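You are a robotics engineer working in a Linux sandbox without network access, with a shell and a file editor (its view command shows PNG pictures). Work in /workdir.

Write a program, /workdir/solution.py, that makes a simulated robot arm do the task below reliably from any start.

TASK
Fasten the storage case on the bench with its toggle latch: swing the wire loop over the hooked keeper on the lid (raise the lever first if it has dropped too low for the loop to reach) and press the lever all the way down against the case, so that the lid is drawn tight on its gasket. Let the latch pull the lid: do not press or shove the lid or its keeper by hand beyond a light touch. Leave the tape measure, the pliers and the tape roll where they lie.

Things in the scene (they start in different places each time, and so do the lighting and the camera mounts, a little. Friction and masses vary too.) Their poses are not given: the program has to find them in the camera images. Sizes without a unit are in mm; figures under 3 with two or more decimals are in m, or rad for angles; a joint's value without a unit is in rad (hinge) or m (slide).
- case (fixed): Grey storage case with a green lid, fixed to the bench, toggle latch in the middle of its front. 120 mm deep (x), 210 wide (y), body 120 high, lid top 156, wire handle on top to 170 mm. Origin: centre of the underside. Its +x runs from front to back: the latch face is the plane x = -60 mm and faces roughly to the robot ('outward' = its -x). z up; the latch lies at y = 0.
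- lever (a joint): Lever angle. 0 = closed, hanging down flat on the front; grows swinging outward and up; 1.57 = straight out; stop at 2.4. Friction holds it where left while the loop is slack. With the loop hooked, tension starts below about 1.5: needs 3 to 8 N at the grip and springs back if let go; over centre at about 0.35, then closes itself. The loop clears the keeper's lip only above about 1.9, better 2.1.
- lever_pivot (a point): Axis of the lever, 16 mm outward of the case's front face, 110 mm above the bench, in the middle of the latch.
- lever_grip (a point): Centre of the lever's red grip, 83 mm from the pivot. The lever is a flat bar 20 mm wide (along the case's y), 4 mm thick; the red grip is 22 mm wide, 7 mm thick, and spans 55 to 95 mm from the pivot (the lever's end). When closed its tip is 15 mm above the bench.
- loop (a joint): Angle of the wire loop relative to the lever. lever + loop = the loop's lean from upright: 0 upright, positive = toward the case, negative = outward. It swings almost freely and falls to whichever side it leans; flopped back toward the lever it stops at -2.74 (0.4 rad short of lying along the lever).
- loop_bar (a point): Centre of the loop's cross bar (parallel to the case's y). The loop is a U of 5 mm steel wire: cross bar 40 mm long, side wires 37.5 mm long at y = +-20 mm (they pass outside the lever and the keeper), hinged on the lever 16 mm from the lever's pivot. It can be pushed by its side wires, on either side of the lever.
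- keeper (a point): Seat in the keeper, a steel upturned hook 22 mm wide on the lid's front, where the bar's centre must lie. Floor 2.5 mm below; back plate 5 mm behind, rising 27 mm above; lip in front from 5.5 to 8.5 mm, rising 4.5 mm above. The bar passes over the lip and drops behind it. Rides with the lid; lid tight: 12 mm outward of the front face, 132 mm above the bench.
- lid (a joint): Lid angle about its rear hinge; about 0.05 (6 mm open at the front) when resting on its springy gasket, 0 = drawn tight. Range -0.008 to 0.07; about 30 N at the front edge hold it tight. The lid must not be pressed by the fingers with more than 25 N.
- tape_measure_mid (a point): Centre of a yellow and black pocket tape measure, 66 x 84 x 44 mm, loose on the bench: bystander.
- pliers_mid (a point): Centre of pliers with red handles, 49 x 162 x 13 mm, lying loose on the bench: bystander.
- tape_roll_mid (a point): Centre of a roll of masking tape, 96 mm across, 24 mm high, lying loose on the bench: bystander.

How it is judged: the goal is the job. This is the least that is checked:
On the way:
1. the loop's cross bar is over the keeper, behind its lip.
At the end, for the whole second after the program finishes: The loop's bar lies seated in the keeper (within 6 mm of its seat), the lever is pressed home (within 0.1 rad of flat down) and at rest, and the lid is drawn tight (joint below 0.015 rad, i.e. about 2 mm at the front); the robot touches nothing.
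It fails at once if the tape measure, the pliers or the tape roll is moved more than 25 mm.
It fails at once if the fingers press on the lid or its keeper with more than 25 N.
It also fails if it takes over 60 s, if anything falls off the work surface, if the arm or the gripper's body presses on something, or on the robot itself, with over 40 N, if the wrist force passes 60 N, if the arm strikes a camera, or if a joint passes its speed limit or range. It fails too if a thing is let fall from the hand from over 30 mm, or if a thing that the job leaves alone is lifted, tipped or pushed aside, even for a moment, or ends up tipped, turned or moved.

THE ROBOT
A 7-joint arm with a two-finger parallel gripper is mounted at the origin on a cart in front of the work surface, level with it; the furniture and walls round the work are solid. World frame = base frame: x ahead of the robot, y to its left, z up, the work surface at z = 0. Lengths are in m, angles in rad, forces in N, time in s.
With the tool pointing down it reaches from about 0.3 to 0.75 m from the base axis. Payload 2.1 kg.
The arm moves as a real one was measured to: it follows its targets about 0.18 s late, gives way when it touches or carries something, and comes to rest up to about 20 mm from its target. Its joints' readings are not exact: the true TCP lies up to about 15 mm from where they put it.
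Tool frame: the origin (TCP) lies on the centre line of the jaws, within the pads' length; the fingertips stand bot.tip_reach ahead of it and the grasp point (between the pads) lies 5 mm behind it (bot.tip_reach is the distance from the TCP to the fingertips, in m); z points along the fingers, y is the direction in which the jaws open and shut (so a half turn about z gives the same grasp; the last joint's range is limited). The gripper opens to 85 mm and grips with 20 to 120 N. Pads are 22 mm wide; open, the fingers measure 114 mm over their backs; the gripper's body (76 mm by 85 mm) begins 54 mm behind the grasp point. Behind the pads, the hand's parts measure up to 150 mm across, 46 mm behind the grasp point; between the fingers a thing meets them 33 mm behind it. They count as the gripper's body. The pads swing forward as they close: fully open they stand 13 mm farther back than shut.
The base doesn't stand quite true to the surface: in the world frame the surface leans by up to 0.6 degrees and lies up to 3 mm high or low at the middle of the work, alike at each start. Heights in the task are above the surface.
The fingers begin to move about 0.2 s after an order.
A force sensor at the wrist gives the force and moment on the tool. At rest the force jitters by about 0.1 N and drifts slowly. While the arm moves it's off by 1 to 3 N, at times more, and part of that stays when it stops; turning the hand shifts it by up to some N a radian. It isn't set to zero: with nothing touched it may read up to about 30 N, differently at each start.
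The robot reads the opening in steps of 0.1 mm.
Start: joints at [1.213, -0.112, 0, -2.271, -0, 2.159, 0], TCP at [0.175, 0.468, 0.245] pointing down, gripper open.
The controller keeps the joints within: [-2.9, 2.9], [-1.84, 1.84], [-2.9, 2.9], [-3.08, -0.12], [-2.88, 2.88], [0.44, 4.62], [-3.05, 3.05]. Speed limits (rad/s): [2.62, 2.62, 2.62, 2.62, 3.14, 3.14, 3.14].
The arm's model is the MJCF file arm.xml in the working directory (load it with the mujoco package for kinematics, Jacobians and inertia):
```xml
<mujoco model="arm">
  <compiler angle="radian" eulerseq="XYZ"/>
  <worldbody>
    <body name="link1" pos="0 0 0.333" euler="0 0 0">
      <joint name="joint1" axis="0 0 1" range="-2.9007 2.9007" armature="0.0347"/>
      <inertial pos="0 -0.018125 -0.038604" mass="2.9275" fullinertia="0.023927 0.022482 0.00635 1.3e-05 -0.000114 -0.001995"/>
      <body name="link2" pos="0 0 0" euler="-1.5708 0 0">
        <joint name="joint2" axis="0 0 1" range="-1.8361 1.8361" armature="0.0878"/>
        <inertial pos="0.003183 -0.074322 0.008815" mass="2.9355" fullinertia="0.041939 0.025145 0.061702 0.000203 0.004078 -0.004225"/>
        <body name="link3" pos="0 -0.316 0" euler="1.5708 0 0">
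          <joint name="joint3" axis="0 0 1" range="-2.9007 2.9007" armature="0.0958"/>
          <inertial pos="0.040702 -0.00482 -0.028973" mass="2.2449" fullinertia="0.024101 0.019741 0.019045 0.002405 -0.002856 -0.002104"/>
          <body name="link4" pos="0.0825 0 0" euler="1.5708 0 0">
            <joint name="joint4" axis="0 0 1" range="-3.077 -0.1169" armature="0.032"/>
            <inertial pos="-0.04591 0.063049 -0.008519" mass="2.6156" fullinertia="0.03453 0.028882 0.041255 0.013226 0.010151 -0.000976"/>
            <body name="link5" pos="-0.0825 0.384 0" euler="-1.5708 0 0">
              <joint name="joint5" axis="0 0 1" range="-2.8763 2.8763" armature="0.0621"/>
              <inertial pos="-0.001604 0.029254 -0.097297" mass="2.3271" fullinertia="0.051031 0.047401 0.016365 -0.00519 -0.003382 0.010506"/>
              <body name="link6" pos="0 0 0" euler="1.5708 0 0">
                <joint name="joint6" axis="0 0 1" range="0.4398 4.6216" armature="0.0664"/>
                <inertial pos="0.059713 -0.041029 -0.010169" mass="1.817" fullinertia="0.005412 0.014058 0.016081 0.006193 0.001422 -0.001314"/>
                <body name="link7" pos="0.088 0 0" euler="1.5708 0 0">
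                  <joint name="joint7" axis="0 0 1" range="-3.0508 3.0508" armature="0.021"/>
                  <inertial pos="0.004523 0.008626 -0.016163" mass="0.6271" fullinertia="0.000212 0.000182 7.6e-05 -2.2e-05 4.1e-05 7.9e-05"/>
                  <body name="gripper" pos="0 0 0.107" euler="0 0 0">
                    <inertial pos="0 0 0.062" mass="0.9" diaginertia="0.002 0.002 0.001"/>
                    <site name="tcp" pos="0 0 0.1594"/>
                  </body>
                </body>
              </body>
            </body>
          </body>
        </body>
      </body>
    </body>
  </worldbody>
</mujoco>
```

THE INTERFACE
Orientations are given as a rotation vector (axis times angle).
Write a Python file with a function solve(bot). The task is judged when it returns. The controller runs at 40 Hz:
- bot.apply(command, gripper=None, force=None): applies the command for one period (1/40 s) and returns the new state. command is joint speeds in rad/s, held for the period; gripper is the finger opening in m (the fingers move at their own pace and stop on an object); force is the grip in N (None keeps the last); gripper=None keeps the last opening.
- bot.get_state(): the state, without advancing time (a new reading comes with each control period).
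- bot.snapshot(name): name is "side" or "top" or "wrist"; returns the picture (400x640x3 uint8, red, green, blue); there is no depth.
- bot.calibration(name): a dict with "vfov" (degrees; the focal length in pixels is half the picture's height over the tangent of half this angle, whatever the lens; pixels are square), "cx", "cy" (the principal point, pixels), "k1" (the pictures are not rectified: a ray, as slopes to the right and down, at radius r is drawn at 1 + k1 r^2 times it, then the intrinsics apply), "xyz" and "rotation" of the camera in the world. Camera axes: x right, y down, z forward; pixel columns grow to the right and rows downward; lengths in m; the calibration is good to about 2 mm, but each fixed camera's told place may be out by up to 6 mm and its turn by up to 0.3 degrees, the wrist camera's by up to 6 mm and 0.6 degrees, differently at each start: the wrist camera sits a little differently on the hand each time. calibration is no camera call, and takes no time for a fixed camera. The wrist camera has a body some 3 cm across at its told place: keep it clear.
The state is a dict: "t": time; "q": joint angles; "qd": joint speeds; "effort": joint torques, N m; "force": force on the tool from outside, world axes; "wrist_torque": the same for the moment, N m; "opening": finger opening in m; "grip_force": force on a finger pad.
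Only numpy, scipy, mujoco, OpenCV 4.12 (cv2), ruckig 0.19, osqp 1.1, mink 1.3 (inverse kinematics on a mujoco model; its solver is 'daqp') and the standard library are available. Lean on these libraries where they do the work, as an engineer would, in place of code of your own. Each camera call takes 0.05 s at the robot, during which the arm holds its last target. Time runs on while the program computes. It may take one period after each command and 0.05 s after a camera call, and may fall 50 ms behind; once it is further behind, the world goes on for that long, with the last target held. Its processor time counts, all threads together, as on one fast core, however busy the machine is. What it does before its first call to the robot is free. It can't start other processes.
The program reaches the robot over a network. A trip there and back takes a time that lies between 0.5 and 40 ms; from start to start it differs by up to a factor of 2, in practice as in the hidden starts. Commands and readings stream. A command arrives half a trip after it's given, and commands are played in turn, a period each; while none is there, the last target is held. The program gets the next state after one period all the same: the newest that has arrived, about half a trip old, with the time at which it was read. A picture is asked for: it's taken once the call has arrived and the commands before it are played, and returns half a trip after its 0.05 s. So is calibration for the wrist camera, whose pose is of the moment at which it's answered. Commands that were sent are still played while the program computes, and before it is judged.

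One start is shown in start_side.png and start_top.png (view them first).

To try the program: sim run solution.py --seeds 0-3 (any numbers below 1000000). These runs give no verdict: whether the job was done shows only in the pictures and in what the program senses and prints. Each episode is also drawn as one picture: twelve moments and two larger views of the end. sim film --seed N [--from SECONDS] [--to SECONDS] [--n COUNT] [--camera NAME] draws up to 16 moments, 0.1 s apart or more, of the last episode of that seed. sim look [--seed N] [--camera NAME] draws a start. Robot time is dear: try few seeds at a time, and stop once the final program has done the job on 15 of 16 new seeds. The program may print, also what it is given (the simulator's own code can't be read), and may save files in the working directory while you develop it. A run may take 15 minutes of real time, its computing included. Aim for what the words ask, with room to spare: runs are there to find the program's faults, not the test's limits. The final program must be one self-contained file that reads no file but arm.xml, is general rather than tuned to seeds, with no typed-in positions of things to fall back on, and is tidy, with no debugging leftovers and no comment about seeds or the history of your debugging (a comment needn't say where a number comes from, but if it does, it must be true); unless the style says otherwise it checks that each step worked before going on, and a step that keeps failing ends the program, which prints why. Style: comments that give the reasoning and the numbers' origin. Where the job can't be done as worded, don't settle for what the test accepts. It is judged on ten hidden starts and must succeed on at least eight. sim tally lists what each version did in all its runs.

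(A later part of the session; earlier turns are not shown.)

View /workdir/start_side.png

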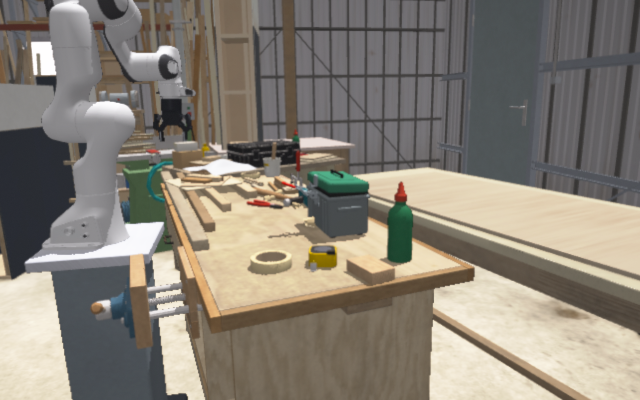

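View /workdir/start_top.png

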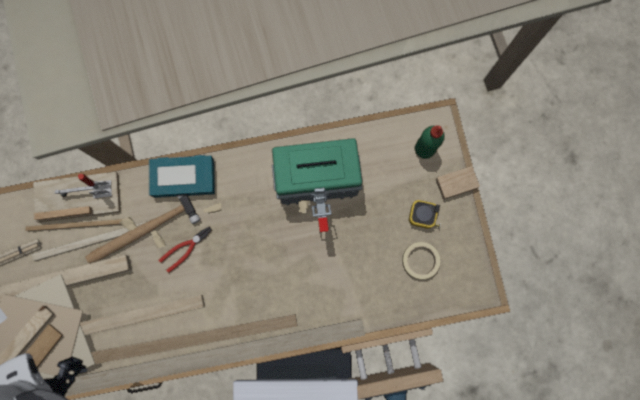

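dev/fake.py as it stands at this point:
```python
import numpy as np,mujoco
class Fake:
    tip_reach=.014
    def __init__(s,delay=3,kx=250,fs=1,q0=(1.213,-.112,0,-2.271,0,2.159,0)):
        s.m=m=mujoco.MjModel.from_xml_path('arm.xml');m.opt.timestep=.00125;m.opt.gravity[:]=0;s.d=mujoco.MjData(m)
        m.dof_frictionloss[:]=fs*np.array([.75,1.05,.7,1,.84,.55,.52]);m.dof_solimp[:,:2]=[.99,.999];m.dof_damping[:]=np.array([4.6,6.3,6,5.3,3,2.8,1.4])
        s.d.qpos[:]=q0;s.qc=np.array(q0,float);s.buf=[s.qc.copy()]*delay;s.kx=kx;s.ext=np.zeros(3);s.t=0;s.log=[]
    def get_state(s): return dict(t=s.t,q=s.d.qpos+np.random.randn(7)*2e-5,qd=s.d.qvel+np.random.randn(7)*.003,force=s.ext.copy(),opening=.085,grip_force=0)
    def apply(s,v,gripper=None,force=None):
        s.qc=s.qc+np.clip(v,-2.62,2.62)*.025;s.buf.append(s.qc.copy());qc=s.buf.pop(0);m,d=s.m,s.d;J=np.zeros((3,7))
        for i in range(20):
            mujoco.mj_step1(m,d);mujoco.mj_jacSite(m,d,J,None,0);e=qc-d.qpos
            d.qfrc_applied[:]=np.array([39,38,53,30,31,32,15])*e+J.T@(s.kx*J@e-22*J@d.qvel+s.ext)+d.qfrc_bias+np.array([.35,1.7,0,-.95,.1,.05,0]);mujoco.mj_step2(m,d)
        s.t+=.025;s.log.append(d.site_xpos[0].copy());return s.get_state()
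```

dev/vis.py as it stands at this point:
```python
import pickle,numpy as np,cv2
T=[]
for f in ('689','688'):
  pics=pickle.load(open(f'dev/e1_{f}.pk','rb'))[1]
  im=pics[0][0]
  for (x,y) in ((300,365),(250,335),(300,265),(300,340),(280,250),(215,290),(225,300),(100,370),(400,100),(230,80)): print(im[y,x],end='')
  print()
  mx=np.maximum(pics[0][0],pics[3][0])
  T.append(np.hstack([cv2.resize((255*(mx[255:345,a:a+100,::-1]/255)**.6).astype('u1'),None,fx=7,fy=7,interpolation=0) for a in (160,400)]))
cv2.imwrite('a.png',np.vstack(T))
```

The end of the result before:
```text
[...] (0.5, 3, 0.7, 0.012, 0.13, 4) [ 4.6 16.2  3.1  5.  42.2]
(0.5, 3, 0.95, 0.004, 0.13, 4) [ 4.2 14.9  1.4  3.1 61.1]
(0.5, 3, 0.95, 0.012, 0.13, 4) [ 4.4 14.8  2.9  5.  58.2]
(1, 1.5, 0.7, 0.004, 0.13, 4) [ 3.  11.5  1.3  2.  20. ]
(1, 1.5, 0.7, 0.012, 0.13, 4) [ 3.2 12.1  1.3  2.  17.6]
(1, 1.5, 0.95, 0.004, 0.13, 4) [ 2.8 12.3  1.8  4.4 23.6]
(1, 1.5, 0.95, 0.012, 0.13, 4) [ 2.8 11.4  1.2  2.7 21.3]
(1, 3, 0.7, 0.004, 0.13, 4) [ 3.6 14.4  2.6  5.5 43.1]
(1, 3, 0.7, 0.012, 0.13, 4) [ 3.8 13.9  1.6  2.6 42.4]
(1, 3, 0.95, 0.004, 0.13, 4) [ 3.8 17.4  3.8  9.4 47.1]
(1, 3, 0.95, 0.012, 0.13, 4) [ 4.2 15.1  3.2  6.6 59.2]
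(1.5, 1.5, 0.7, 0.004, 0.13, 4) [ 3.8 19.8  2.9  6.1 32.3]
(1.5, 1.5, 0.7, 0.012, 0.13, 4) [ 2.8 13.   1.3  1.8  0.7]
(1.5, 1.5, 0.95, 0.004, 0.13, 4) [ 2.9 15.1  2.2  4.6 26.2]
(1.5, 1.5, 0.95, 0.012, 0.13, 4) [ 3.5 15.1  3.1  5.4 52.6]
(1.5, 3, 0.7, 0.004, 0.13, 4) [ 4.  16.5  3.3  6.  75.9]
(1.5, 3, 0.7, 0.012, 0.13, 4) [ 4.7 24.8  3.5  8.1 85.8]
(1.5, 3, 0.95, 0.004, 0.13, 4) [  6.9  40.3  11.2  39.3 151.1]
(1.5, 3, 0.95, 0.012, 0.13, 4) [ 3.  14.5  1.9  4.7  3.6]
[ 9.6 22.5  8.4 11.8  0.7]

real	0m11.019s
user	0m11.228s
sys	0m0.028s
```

```bash
cd /workdir; python - <<'E'
s=open('dev/tune.py').read()
s=s[:s.index('def run')]+'''
KD=np.array([4.6,6.3,6,5.3,3,2.8,1.4]);V=np.diff(Q,axis=0,prepend=Q[:1])*40;A=np.diff(V,axis=0,prepend=V[:1])*40
def run(kp,ki,ff,e0,kd,D,**kw):
    b=Fake(q0=q0,**kw);qc=q0.copy();I=np.zeros(7);s=b.get_state();Ma=np.zeros(7)
    for k in range(len(Q)):
        v=V[k];j=max(k-D,0);e=Q[j]-s['q'];I+=ki*.025*e
        fk(Q[k]);J=np.zeros((3,7));mujoco.mj_jacSite(m,d,J,None,0);mujoco.mj_forward(m,d);mujoco.mj_mulM(m,d,Ma,A[k])
        f=np.linalg.solve(np.diag(KQ)+250*J.T@J,Ma+KD*v+22*J.T@J@v+ff*FR*np.tanh(v/.01+e/e0))
        n=Q[k]+kp*e+kd*(V[j]-s['qd'])+I+f;s=b.apply((n-qc)*40);qc=n
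    L=np.array(b.log);E=np.linalg.norm(L[D:]-P[:-D],axis=1)*1000
    ee=[np.linalg.norm(L[i]-P[i])*1000 for i in ends];sp=[np.linalg.norm(L[i]-L[i-1])*40000 for i in ends]
    return np.array([E[60:].mean(),E[60:].max(),np.mean(ee),np.max(ee),np.max(sp)])
R=[]
for p in itertools.product((.3,.7,1.2),(.8,1.6),(.7,.9),(.006,.02),(0,.06,.12),(3,)):
    r=np.max([run(*p,delay=2,fs=.85),run(*p,delay=4,fs=1.15),run(*p,delay=3,fs=1,kx=400)],0);R.append((r[0]+r[2]+r[4]/20,p,r))
for r in sorted(R,key=lambda r:r[0])[:16]:print(r[1:])
'''
open('dev/tune.py','w').write(s)
E
python dev/tune.py
cat > dev/vis.py <<'E'
import pickle,numpy as np,cv2,time
from scipy.spatial.transform import Rotation as Ro
from scipy.optimize import least_squares
np.set_printoptions(precision=3,suppress=True,linewidth=150)
def proj(c,P):
    f=200/np.tan(np.radians(c['vfov']/2));p=(P-c['xyz'])@Ro.from_rotvec(c['rotation']).as_matrix();n=p[:,:2]/p[:,2:]
    return n*(1+c['k1']*(n**2).sum(1,keepdims=True))*f+[c['cx'],c['cy']]
def rbox(lo,hi,r):
    i=np.arange(200)+.5;z=1-2*i/200;a=i*2.39996;D=np.c_[np.sqrt(1-z*z)*np.cos(a),np.sqrt(1-z*z)*np.sin(a),z]
    return np.where(D>0,np.array(hi)-r,np.array(lo)+r)+r*D
def Ry(a):return Ro.from_rotvec([0,a,0]).as_matrix()
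if __name__=='__main__':
  T=[]
  for f,th in (('689',1.85),('688',2.1)):
    log,pics,top,O,yaw=pickle.load(open(f'dev/e1_{f}.pk','rb'))
    for k in (0,3,4):
      im,c,s=pics[k];a=im.astype(int);R,G,B=a[...,0],a[...,1],a[...,2]
      g=(G-np.maximum(R,B))/(G+10.);r=(R-np.maximum(G,B))/(R+10.)
      v=im[...,::-1].copy();v[g>.1]=(0,255,0);v[r>.35]=(255,0,255)
      T.append(v)
  cv2.imwrite('a.png',np.vstack([np.hstack(T[:3]),np.hstack(T[3:])]))
E
python dev/vis.py
```

View /workdir/a.png

```text
((1.2, 1.6, 0.9, 0.02, 0.06, 3), array([1.7, 6.9, 1.1, 2.4, 0.5]))
((1.2, 1.6, 0.9, 0.006, 0.06, 3), array([1.6, 6.8, 1.1, 2.5, 1.2]))
((1.2, 1.6, 0.7, 0.006, 0.06, 3), array([1.7, 6.6, 1.2, 2.3, 0.5]))
((1.2, 1.6, 0.7, 0.02, 0.06, 3), array([1.7, 6.5, 1.2, 2.2, 1.5]))
((1.2, 0.8, 0.9, 0.006, 0.06, 3), array([1.6, 6.7, 1.3, 3. , 0.3]))
((0.7, 1.6, 0.7, 0.006, 0.06, 3), array([1.7, 6.5, 1.3, 2.3, 0.5]))
((1.2, 0.8, 0.9, 0.02, 0.06, 3), array([1.7, 6.8, 1.4, 3. , 0.4]))
((0.7, 1.6, 0.7, 0.02, 0.06, 3), array([1.7, 6.5, 1.4, 2.3, 2. ]))
((1.2, 1.6, 0.9, 0.006, 0, 3), array([1.9, 7. , 1.2, 2.3, 0.8]))
((0.7, 0.8, 0.9, 0.006, 0.06, 3), array([1.8, 6.9, 1.4, 3.3, 0.5]))
((0.7, 1.6, 0.9, 0.006, 0.06, 3), array([1.8, 7.1, 1.4, 2.6, 0.6]))
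((0.7, 0.8, 0.9, 0.02, 0.06, 3), array([1.9, 6.9, 1.4, 3.3, 0.5]))
((0.7, 1.6, 0.9, 0.006, 0, 3), array([1.8, 7.5, 1.5, 2.5, 1.4]))
((0.7, 1.6, 0.9, 0.02, 0.06, 3), array([1.8, 7.2, 1.4, 2.6, 2.3]))
((0.7, 0.8, 0.7, 0.006, 0.06, 3), array([1.8, 6.4, 1.5, 2.8, 1. ]))
((1.2, 0.8, 0.7, 0.006, 0.06, 3), array([1.8, 6.4, 1.6, 2.6, 0.4]))
```

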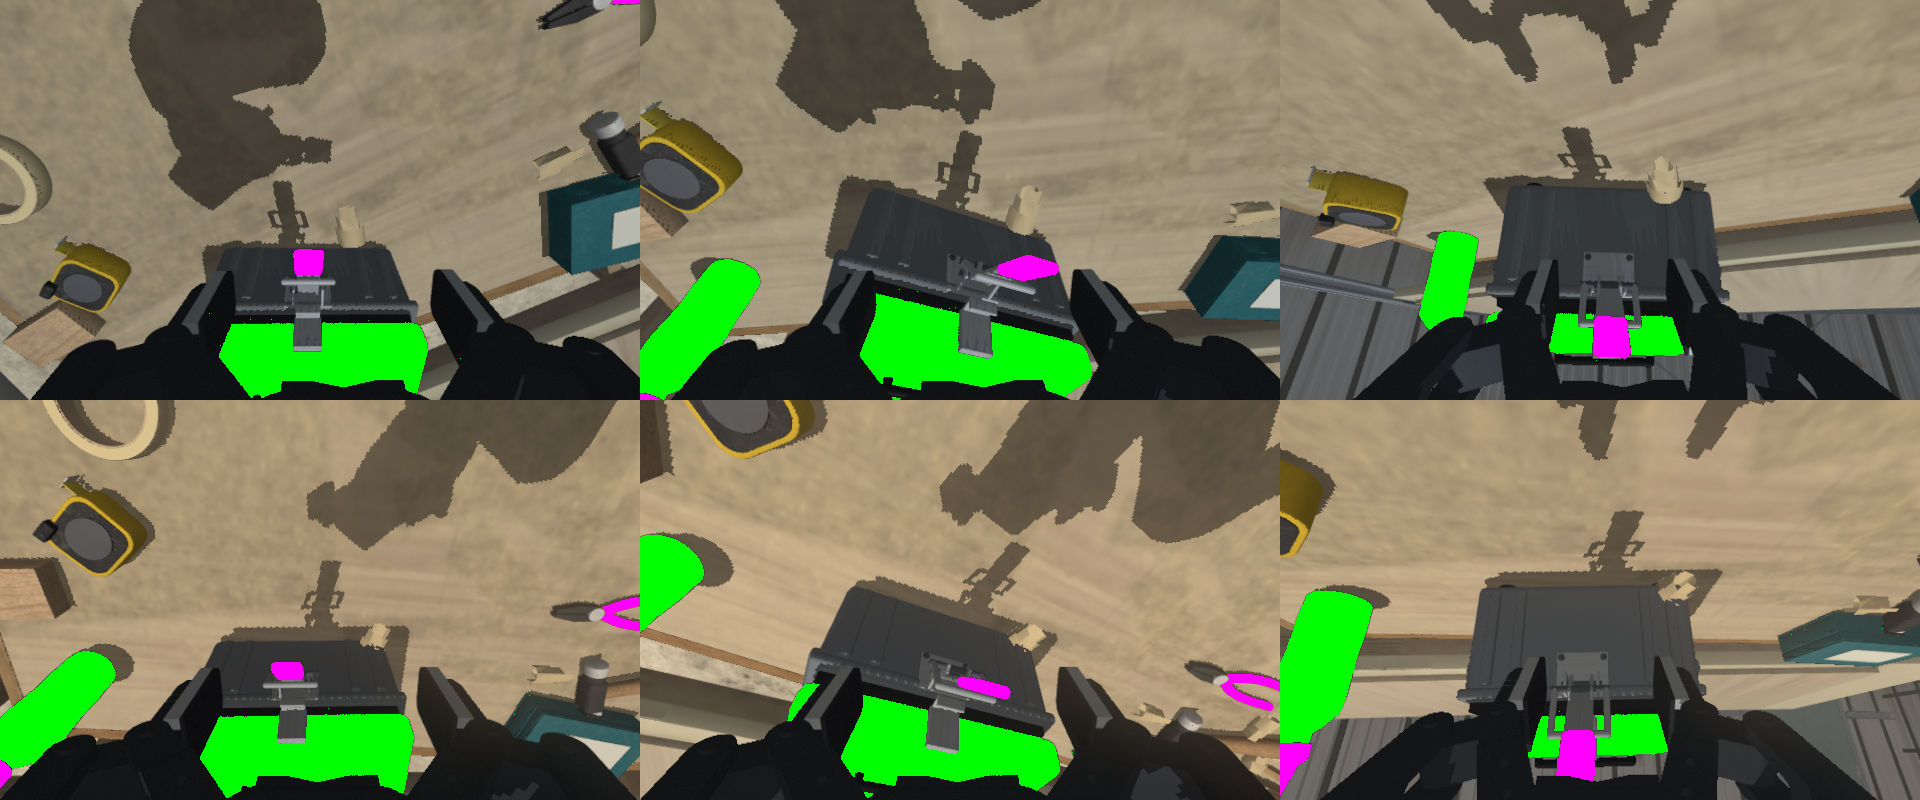

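```bash
cd /workdir; cat > dev/core.py <<'E'
import cv2
import mink
import mujoco
import numpy as np
from scipy.ndimage import map_coordinates
from scipy.optimize import least_squares, minimize
from scipy.spatial.transform import Rotation

DT = 1 / 40
MM = 1e-3


class StepFailed(Exception):
    """A step did not work; the message says why."""


def rot(axis, angle):
    return Rotation.from_euler(axis, angle).as_matrix()


# ------------------------------------------------------------------ the arm

class Arm:
    """Cartesian moves on a soft, sticky arm.

    A hand pose is the vector (x, y, z, yaw, tilt): the TCP, the heading of the
    tool's x axis, and the fingers' lean away from the base. Leaning in the
    arm's own plane leaves joints 3 and 5 at zero, which avoids the elbow and
    wrist swings that a sideways lean needs near the singularities.
    """

    # The joint servo, from a least-squares fit to logged torques and motion.
    STIFFNESS = np.array([39, 38, 53, 30, 31, 32, 15.0])            # N m/rad
    DAMPING = np.array([4.6, 6.3, 6.0, 5.3, 3.0, 2.8, 1.4])         # N m s/rad
    FRICTION = np.array([0.75, 1.05, 0.7, 1.0, 0.84, 0.55, 0.52])   # N m
    TCP_STIFFNESS, TCP_DAMPING = 250.0, 22.0                        # N/m, N s/m
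    DELAY = 3                                                       # periods
    # Feedback, tuned on a simulation of that servo with 2 to 4 periods' delay.
    KP, KI, KD = 1.0, 1.6, 0.06
    MAX_SPEED = 1.8     # rad/s, 70 % of the lowest joint limit
    MAX_FORCE = 20.0    # N, below the 25 N allowed on the lid

    def __init__(self, bot):
        self.bot = bot
        self.model = mujoco.MjModel.from_xml_path("arm.xml")
        self.data = mujoco.MjData(self.model)
        self.ik = mink.Configuration(self.model)
        self.reach = mink.FrameTask("tcp", "site", 1.0, 1.0)
        self.planar = mink.PostureTask(self.model, [0, 0, 1, 0, 1, 0, 0])
        self.planar.set_target(np.zeros(7))

        self.state = bot.get_state()
        q = np.array(self.state["q"])
        self.ik.update(q)
        self.sent = q.copy()                    # sum of the speeds commanded
        self.integral = np.zeros(7)
        self.plan = [(q, np.zeros(7))] * (self.DELAY + 1)
        p, R = self.tool()
        self.pose = np.r_[p, np.arctan2(R[1, 0], R[0, 0]), -R[2, 0]]
        self.tare()

    def tool(self):
        """TCP position and rotation according to the joint readings."""
        self.data.qpos[:] = self.state["q"]
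        mujoco.mj_kinematics(self.model, self.data)
        return self.data.site_xpos[0].copy(), self.data.site_xmat[0].reshape(3, 3).copy()

    @staticmethod
    def orientation(pose):
        azimuth = np.arctan2(pose[1], pose[0])
        lean = Rotation.from_euler("ZYZ", [azimuth, -pose[4], pose[3] - azimuth])
        return lean.as_matrix() @ np.diag([1.0, -1.0, -1.0])

    def tare(self):
        self.zero = np.array(self.state["force"])
        self.force = np.zeros(3)

    def step(self, pose, integrate=True):
        """One control period toward `pose`."""
        self.pose = pose
        self.reach.set_target(mink.SE3.from_rotation_and_translation(
            mink.SO3.from_matrix(self.orientation(pose)), pose[:3]))
        for _ in range(2):
            speed = mink.solve_ik(self.ik, [self.reach, self.planar], 1.0, "daqp", 1e-6)
            self.ik.integrate_inplace(speed, 1.0)
        if np.linalg.norm(self.reach.compute_error(self.ik)[:3]) > 5 * MM:
            raise StepFailed("the latch is out of the arm's reach")
        q = self.ik.q.copy()
        qd = (q - self.plan[-1][0]) / DT
        qdd = (qd - self.plan[-1][1]) / DT
        self.plan = self.plan[1:] + [(q, qd)]

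        # Compare the readings with what was planned when they were commanded.
        error = self.plan[0][0] - self.state["q"]
        speed_error = self.plan[0][1] - self.state["qd"]
        if integrate:
            self.integral = np.clip(self.integral + self.KI * DT * error, -0.06, 0.06)

        # Lead the target by the deflection that yields the torque needed. Only
        # 80 % of the friction is cancelled: too much would make the arm hunt.
        self.data.qpos[:] = q
        mujoco.mj_forward(self.model, self.data)
        J, torque = np.zeros((3, 7)), np.zeros(7)
        mujoco.mj_jacSite(self.model, self.data, J, None, 0)
        mujoco.mj_mulM(self.model, self.data, torque, qdd)
        torque += self.DAMPING * qd + self.TCP_DAMPING * J.T @ J @ qd
        torque += 0.8 * self.FRICTION * np.tanh(qd / 0.01 + error / 0.01)
        lead = np.linalg.solve(np.diag(self.STIFFNESS) + self.TCP_STIFFNESS * J.T @ J, torque)

        target = q + lead + self.KP * error + self.KD * speed_error + self.integral
        command = np.clip((target - self.sent) / DT, -self.MAX_SPEED, self.MAX_SPEED)
        self.sent += command * DT
        self.state = self.bot.apply(command, *self.grip)
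        self.force += 0.5 * (self.state["force"] - self.zero - self.force)

    grip = (None, None)

    def follow(self, path, seconds, integrate=True, until=None):
        """Run along path(0..1) with minimum-jerk timing; True if `until` ended it."""
        for t in np.linspace(0, 1, round(seconds / DT) + 1)[1:]:
            self.step(path(t ** 3 * (10 - 15 * t + 6 * t * t)), integrate)
            if until and until():
                return True
        return False

    def move(self, pose, seconds=None):
        start = self.pose
        if seconds is None:
            seconds = 0.6 + max(4 * np.linalg.norm((pose - start)[:3]), 1.3*np.abs(pose - start)[3:].max())
        self.follow(lambda s: start + s * (pose - start), seconds)

    def hold(self, seconds, integrate=True):
        for _ in range(round(seconds / DT)):
            self.step(self.pose, integrate)
E
cat > dev/e2.py <<'E'
exec(open('dev/core.py').read())
import pickle
np.set_printoptions(precision=2,suppress=True)
def solve(bot):
    arm=Arm(bot);log=[];pics=[]
    st=arm.step
    def step(p,i=True): st(p,i);log.append(dict(arm.state,pose=p,tool=arm.tool()[0]))
    arm.step=step
    c=bot.calibration('top');im=bot.snapshot('top')
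    f=200/np.tan(np.radians(c['vfov']/2));K=np.array([[f,0,c['cx']],[0,f,c['cy']],[0,0,1]]);R=Rotation.from_rotvec(c['rotation']).as_matrix()
    h=cv2.cvtColor(im,cv2.COLOR_RGB2HSV)
    cs,_=cv2.findContours(cv2.inRange(h,(60,70,35),(88,255,255)),0,1)
    k=max(cs,key=cv2.contourArea).astype(float)
    n=cv2.undistortPoints(k,K,np.array([c['k1'],0,0,0]))[:,0];r=np.c_[n,np.ones(len(n))]@R.T
    p=c['xyz']+r*((.156-c['xyz'][2])/r[:,2:]);(cx,cy),_,a=cv2.minAreaRect((p[:,:2]*1000).astype(np.float32))
    yaw=np.radians((a+45)%90-45);Rc=rot('z',yaw);O=np.array([cx,cy,0])/1000+Rc@[-.06,0,0]
    top=(c,im)
    def snap(): pics.append((bot.snapshot('wrist'),bot.calibration('wrist'),arm.state,arm.tool()))
    snap()
    for u,y,z,t in ((.09,0,.24,.6),(.005,0,.24,0),(.03,.06,.215,.1),(.07,-.05,.21,.45)):
        p=np.r_[O+Rc@[-u,y,z],yaw,t];arm.move(p);arm.hold(.5);snap();print(arm.state['t'],(arm.tool()[0]-p[:3])*1000,arm.force,arm.state['qd']*100)
    pickle.dump((log,pics,top,O,yaw),open(f'dev/e2_{int(cx)}.pk','wb'))
E
python - <<'E'
import sys;sys.path.insert(0,'dev');from fake import *;from core import *
import time
b=Fake();a=Arm(b);t=time.time()
for p in ([.52,-.1,.24,-.3,.6],[.6,-.1,.24,-.3,0],[.55,-.1,.03,.3,.6]):
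    a.move(np.array(p));a.hold(.5);print((a.tool()[0]-p[:3])*1000,a.state['q'].round(2),b.t,time.time()-t)
E
sim run dev/e2.py --seeds 10-12; ls dev
```

```text
[-0.27873192 -0.97423509  0.39664723] [-0.19 -0.25 -0.   -2.72  0.    3.07  0.11] 3.7499999999999907 0.22686028480529785
[-0.04973024 -0.7402236   0.86249733] [-0.17  0.21 -0.   -1.88  0.    2.08  0.13] 5.625000000000012 0.3557915687561035
[1.19838472 0.35785733 1.10471699] [-0.18  0.48 -0.   -2.57  0.    3.66 -0.48] 7.6000000000000405 0.49233150482177734
seed 10: ran (10.32 s)
  peaks (forces smoothed over 0.04 s; joint_speed as a share of its limit): {'wrist_N': 1.54, 'joint_speed': 0.49}
  printed:
    3.9 [-0.08 -1.56  0.34] [1.53 0.73 0.14] [-0.1   0.15  0.44  0.02  0.07  0.18 -0.05]
    5.8417 [1.29 0.23 0.52] [ 0.77  0.69 -0.04] [ 0.12 -0.05  0.02 -0.27 -0.03 -0.02  0.43]
    7.2917 [-0.33  0.17 -0.38] [ 1.08  0.39 -0.19] [ 0.05 -0.11  0.24 -0.1   0.43  0.17  0.13]
    8.9417 [-1.22  0.53 -0.54] [ 1.15  0.83 -0.04] [-0.12 -0.04  0.13  0.58 -0.08 -0.39 -0.33]
seed 11: ran (10.24 s)
  peaks (forces smoothed over 0.04 s; joint_speed as a share of its limit): {'wrist_N': 1.54, 'joint_speed': 0.45}
  printed:
    3.85 [-0.57 -1.79  0.  ] [-1.73  0.94 -0.98] [ 0.3   0.24 -0.26  0.    0.21 -0.11 -0.  ]
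    5.7917 [ 1.2  -0.53  0.32] [-0.97  0.53 -0.1 ] [-0.05 -0.03  0.08 -0.04  0.01 -0.08 -0.19]
    7.2333 [-0.69  0.22 -0.88] [-1.1   0.74 -0.15] [-0.08 -0.05  0.11  0.15 -0.04 -0.11 -0.21]
    8.875 [-0.46  0.41 -0.63] [-1.65  1.01 -0.63] [ 0.02 -0.03 -0.16 -0.13  0.02  0.23 -0.17]
seed 12: ran (10.0 s)
  peaks (forces smoothed over 0.04 s; joint_speed as a share of its limit): {'wrist_N': 1.51, 'joint_speed': 0.47}
  printed:
    3.6 [-0.19 -2.39  0.26] [ 0.22  0.74 -0.28] [ 0.19  0.2   0.46 -0.15 -0.12  0.11  0.1 ]
    5.5417 [ 1.17 -0.29  0.46] [-0.03  0.71  0.05] [-0.22  0.09 -0.3  -0.57 -0.35 -0.18  0.21]
    6.9833 [-0.91  0.19 -0.8 ] [0.22 0.69 0.11] [-0.13  0.1   0.03 -0.21  0.11  0.09 -0.21]
    8.6333 [-0.55  0.42 -0.53] [ 0.28  0.77 -0.19] [ 0.15 -0.13  0.09 -0.   -0.04  0.3  -0.13]
seed 10 drawn, picture: /workdir/pics/film_6_10.png
seed 11 drawn, picture: /workdir/pics/film_6_11.png
seed 12 drawn, picture: /workdir/pics/film_6_12.png
3 run
a0.py
core.py
e0.pk
e0.py
e1.py
e1_688.pk
e1_689.pk
e2.py
e2_642.pk
e2_688.pk
e2_705.pk
fake.py
id.py
tune.py
v1.py
vis.py
```

```bash
cd /workdir; cat > dev/vision.py <<'E'

# ------------------------------------------------------------- latch geometry
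# Latch frame: origin at the foot of the case's front face, x outward, z up.
# Sizes are the task's unless marked as measured in wrist pictures.

PIVOT = np.array([16, 0, 110]) * MM
LID_HINGE = np.array([-120, 0, 120]) * MM
LID_REST = 0.05


def rounded_box(low, high, radius):
    """Points whose convex hull is a box with rounded edges (sizes in mm)."""
    if not radius:
        corners = np.array(np.meshgrid(*zip(low, high))).reshape(3, -1).T
        return corners * MM
    grid = np.array(np.meshgrid(*[[-1, -0.45, -1e-6, 1e-6, 0.45, 1]] * 3)).reshape(3, -1).T
    normals = grid[np.abs(grid).max(axis=1) == 1]
    normals /= np.linalg.norm(normals, axis=1, keepdims=True)
    centres = np.where(normals > 0, np.subtract(high, radius), np.add(low, radius))
    return (centres + radius * normals) * MM


GRIP = rounded_box((55, -11, -3.5), (95, 11, 3.5), 2.5)
LID = rounded_box((-120, -105, 122), (0, 105, 156), 8)
BACK_PLATE = rounded_box((4, -11, 129.5), (7, 11, 159), 0)


def on_lever(points, angle):
    """Lever coordinates (along, across, out of its outer face) to latch frame."""
    return PIVOT + np.asarray(points) @ rot("y", np.pi / 2 - angle).T


def on_lid(points, angle):
    """Where points of the tight lid lie when it stands open by `angle`."""
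    return LID_HINGE + (points - LID_HINGE) @ rot("y", -angle).T


class Latch:
    """The latch frame in the robot's own coordinates, and the joints' angles."""

    def __init__(self, origin, rotation, lever=None, lid=LID_REST):
        self.origin, self.rotation, self.lever, self.lid = origin, rotation, lever, lid

    def world(self, points):
        return self.origin + np.asarray(points) @ self.rotation.T

    def local(self, points):
        return (points - self.origin) @ self.rotation

    @property
    def yaw(self):
        """Heading of the direction into the case."""
        return np.arctan2(-self.rotation[1, 0], -self.rotation[0, 0])


# --------------------------------------------------------------------- vision

class View:
    """A picture with the camera's pose and lens."""

    def __init__(self, image, calibration):
        self.image = cv2.GaussianBlur(image.astype(np.float32), (0, 0), 0.7)
        self.focal = image.shape[0] / 2 / np.tan(np.radians(calibration["vfov"]) / 2)
        self.centre = np.array([calibration["cx"], calibration["cy"]])
        self.k1 = calibration["k1"]
        self.position = np.array(calibration["xyz"])
        self.rotation = Rotation.from_rotvec(calibration["rotation"]).as_matrix()
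        r, g, b = cv2.split(self.image)
        self.green = g - np.maximum(r, b)
        self.red = r - np.maximum(g, b)
        self.is_green = self.green > 0.08 * g + 2
        self.is_red = self.red > 0.25 * r + 6

    def project(self, points):
        p = (points - self.position) @ self.rotation
        slope = p[..., :2] / p[..., 2:]
        return self.centre + self.focal * slope * (1 + self.k1 * np.sum(slope ** 2, -1, keepdims=True))

    def on_plane(self, pixels, height):
        K = np.array([[self.focal, 0, self.centre[0]], [0, self.focal, self.centre[1]], [0, 0, 1]])
        slope = cv2.undistortPoints(pixels[:, None].astype(float), K, np.array([self.k1, 0, 0, 0]))[:, 0]
        rays = np.c_[slope, np.ones(len(slope))] @ self.rotation.T
        return self.position + rays * (height - self.position[2]) / rays[:, 2:]


def sample(image, pixels):
    return map_coordinates(image, [pixels[..., 1], pixels[..., 0]], order=1, mode="nearest")


def outlines(mask, min_area):
    found, _ = cv2.findContours(mask.astype(np.uint8), cv2.RETR_EXTERNAL, cv2.CHAIN_APPROX_NONE)
    return [c[:, 0].astype(float) for c in found if cv2.contourArea(c) >= min_area]


def sharpen(outline, chroma):
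    """Move outline points to the steepest colour change across the outline."""
    tangent = np.roll(outline, -2, 0) - np.roll(outline, 2, 0)
    normal = tangent[:, ::-1] * [1, -1] / (np.linalg.norm(tangent, axis=1, keepdims=True) + 1e-9)
    steps = np.arange(-3, 3.01, 0.5)
    profile = sample(chroma, outline[:, None] + steps[:, None] * normal[:, None])
    weight = np.diff(profile, axis=1) ** 4 + 1e-9
    return outline + normal * (weight @ (steps[:-1] + 0.25) / weight.sum(1))[:, None]


def hull_distance(pixels, shape):
    """Signed distance of pixels from the convex hull of `shape`, positive outside."""
    hull = shape[cv2.convexHull(shape.astype(np.float32), returnPoints=False)[:, 0]]
    edge = np.roll(hull, -1, 0) - hull
    length = np.linalg.norm(edge, axis=1)
    keep = length > 0.05
    normal = edge[keep, ::-1] * [1, -1] / length[keep, None]
    return (pixels @ normal.T - np.sum(hull[keep] * normal, 1)).max(1)


def camera_offset(views, tool, opening, tip_reach):
    """The wrist camera's true place less its told one, in tool axes."""
    view, (tcp, axes) = views[-1], tool
    brightest = np.max([v.image.mean(2) for v in views], axis=0)
    image = np.log(brightest + 20)
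    tip, half = tip_reach / MM - 13, opening / 2 / MM
    edges = [((-11, 0, 0), (11, 0, 0), (0, -1, 0)),
             ((11, 0, -2), (11, 0, -20), (0, -1, 0)),
             ((-11, 0.5, 0), (-11, 3, 0), (0, 0, 1)),
             ((-11, 3, 0), (-11, 6.5, 0), (0, 0, 1)),
             ((-11, 3, -2), (-11, 3, -30), (0, 1, 0))]
    points, across = [], []
    for side in (-1, 1):
        for a, b, bright in edges:
            line = (np.linspace(a, b, 8) + [0, half, tip]) * [1, side, 1] * MM
            points.append(line)
            across.append(line + np.multiply(bright, [1, side, 1]) * 0.1 * MM)
    points, across = (tcp + np.vstack(p) @ axes.T for p in (points, across))
    normal = view.project(across) - view.project(points)
    normal /= np.linalg.norm(normal, axis=1, keepdims=True)

    def contrast(offsets, width):
        at = view.project(points - (offsets * MM @ axes.T)[..., None, :])
        rise = sample(image, at + width * normal) - sample(image, at - width * normal)
        return np.tanh(rise / 0.4).mean(-1)

    grid = np.array(np.meshgrid(*[np.arange(-8, 8.1, 1)] * 3)).reshape(3, -1).T
    best = grid[np.argmax(contrast(grid, 2))]
    fine = minimize(lambda x: -contrast(x, 0.7), best, method="Nelder-Mead",
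                    options=dict(initial_simplex=best + np.r_[np.zeros((1, 3)), np.eye(3)], xatol=0.05))
    view.dbg=view.project(points - fine.x * MM @ axes.T)
    return fine.x * MM, -fine.fun
E
cat > dev/t1.py <<'E'
exec(open('dev/core.py').read());exec(open('dev/vision.py').read())
import pickle,glob,time
np.set_printoptions(precision=2,suppress=True,linewidth=150)
T=[];U=[]
for f in sorted(glob.glob('dev/e2_*.pk')):
    log,pics,top,O,yaw=pickle.load(open(f,'rb'))
    V=[View(p[0],p[1]) for p in pics];t=time.time()
    off,sc=camera_offset(V[:3],pics[2][3],pics[2][2]['opening'],.014);print(off*1000,sc,time.time()-t,pics[2][2]['opening'])
    print(camera_offset(V[:1],pics[0][3],pics[2][2]['opening'],.014)[0]*1000)
    im=cv2.resize(np.max([p[0] for p in pics[:3]],0)[250:340,150:500,::-1],None,fx=5,fy=5,interpolation=0)
    for p in V[2].dbg: cv2.circle(im,tuple(np.round((p-[150,250]+.5)*5-.5).astype(int)),2,(0,0,255),-1)
    T.append(im);U.append(np.hstack([p[0][...,::-1] for p in pics[1:4]]))
cv2.imwrite('a.png',np.vstack(T));cv2.imwrite('b.png',np.vstack(U))
E
python dev/t1.py
```

View /workdir/a.png

View /workdir/b.png

```text
[-6.09  3.   -0.33] 0.5878423452377319 0.14954185485839844 0.08540400000000001
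[-6.23  3.   -0.16]
[0.9  0.26 5.43] 0.6180620193481445 0.12445282936096191 0.08540400000000001
[0.97 0.33 5.76]
[-4.82 -2.96 -1.87] 0.533363938331604 0.12138938903808594 0.08540400000000001
[-4.71 -3.06 -1.14]
```

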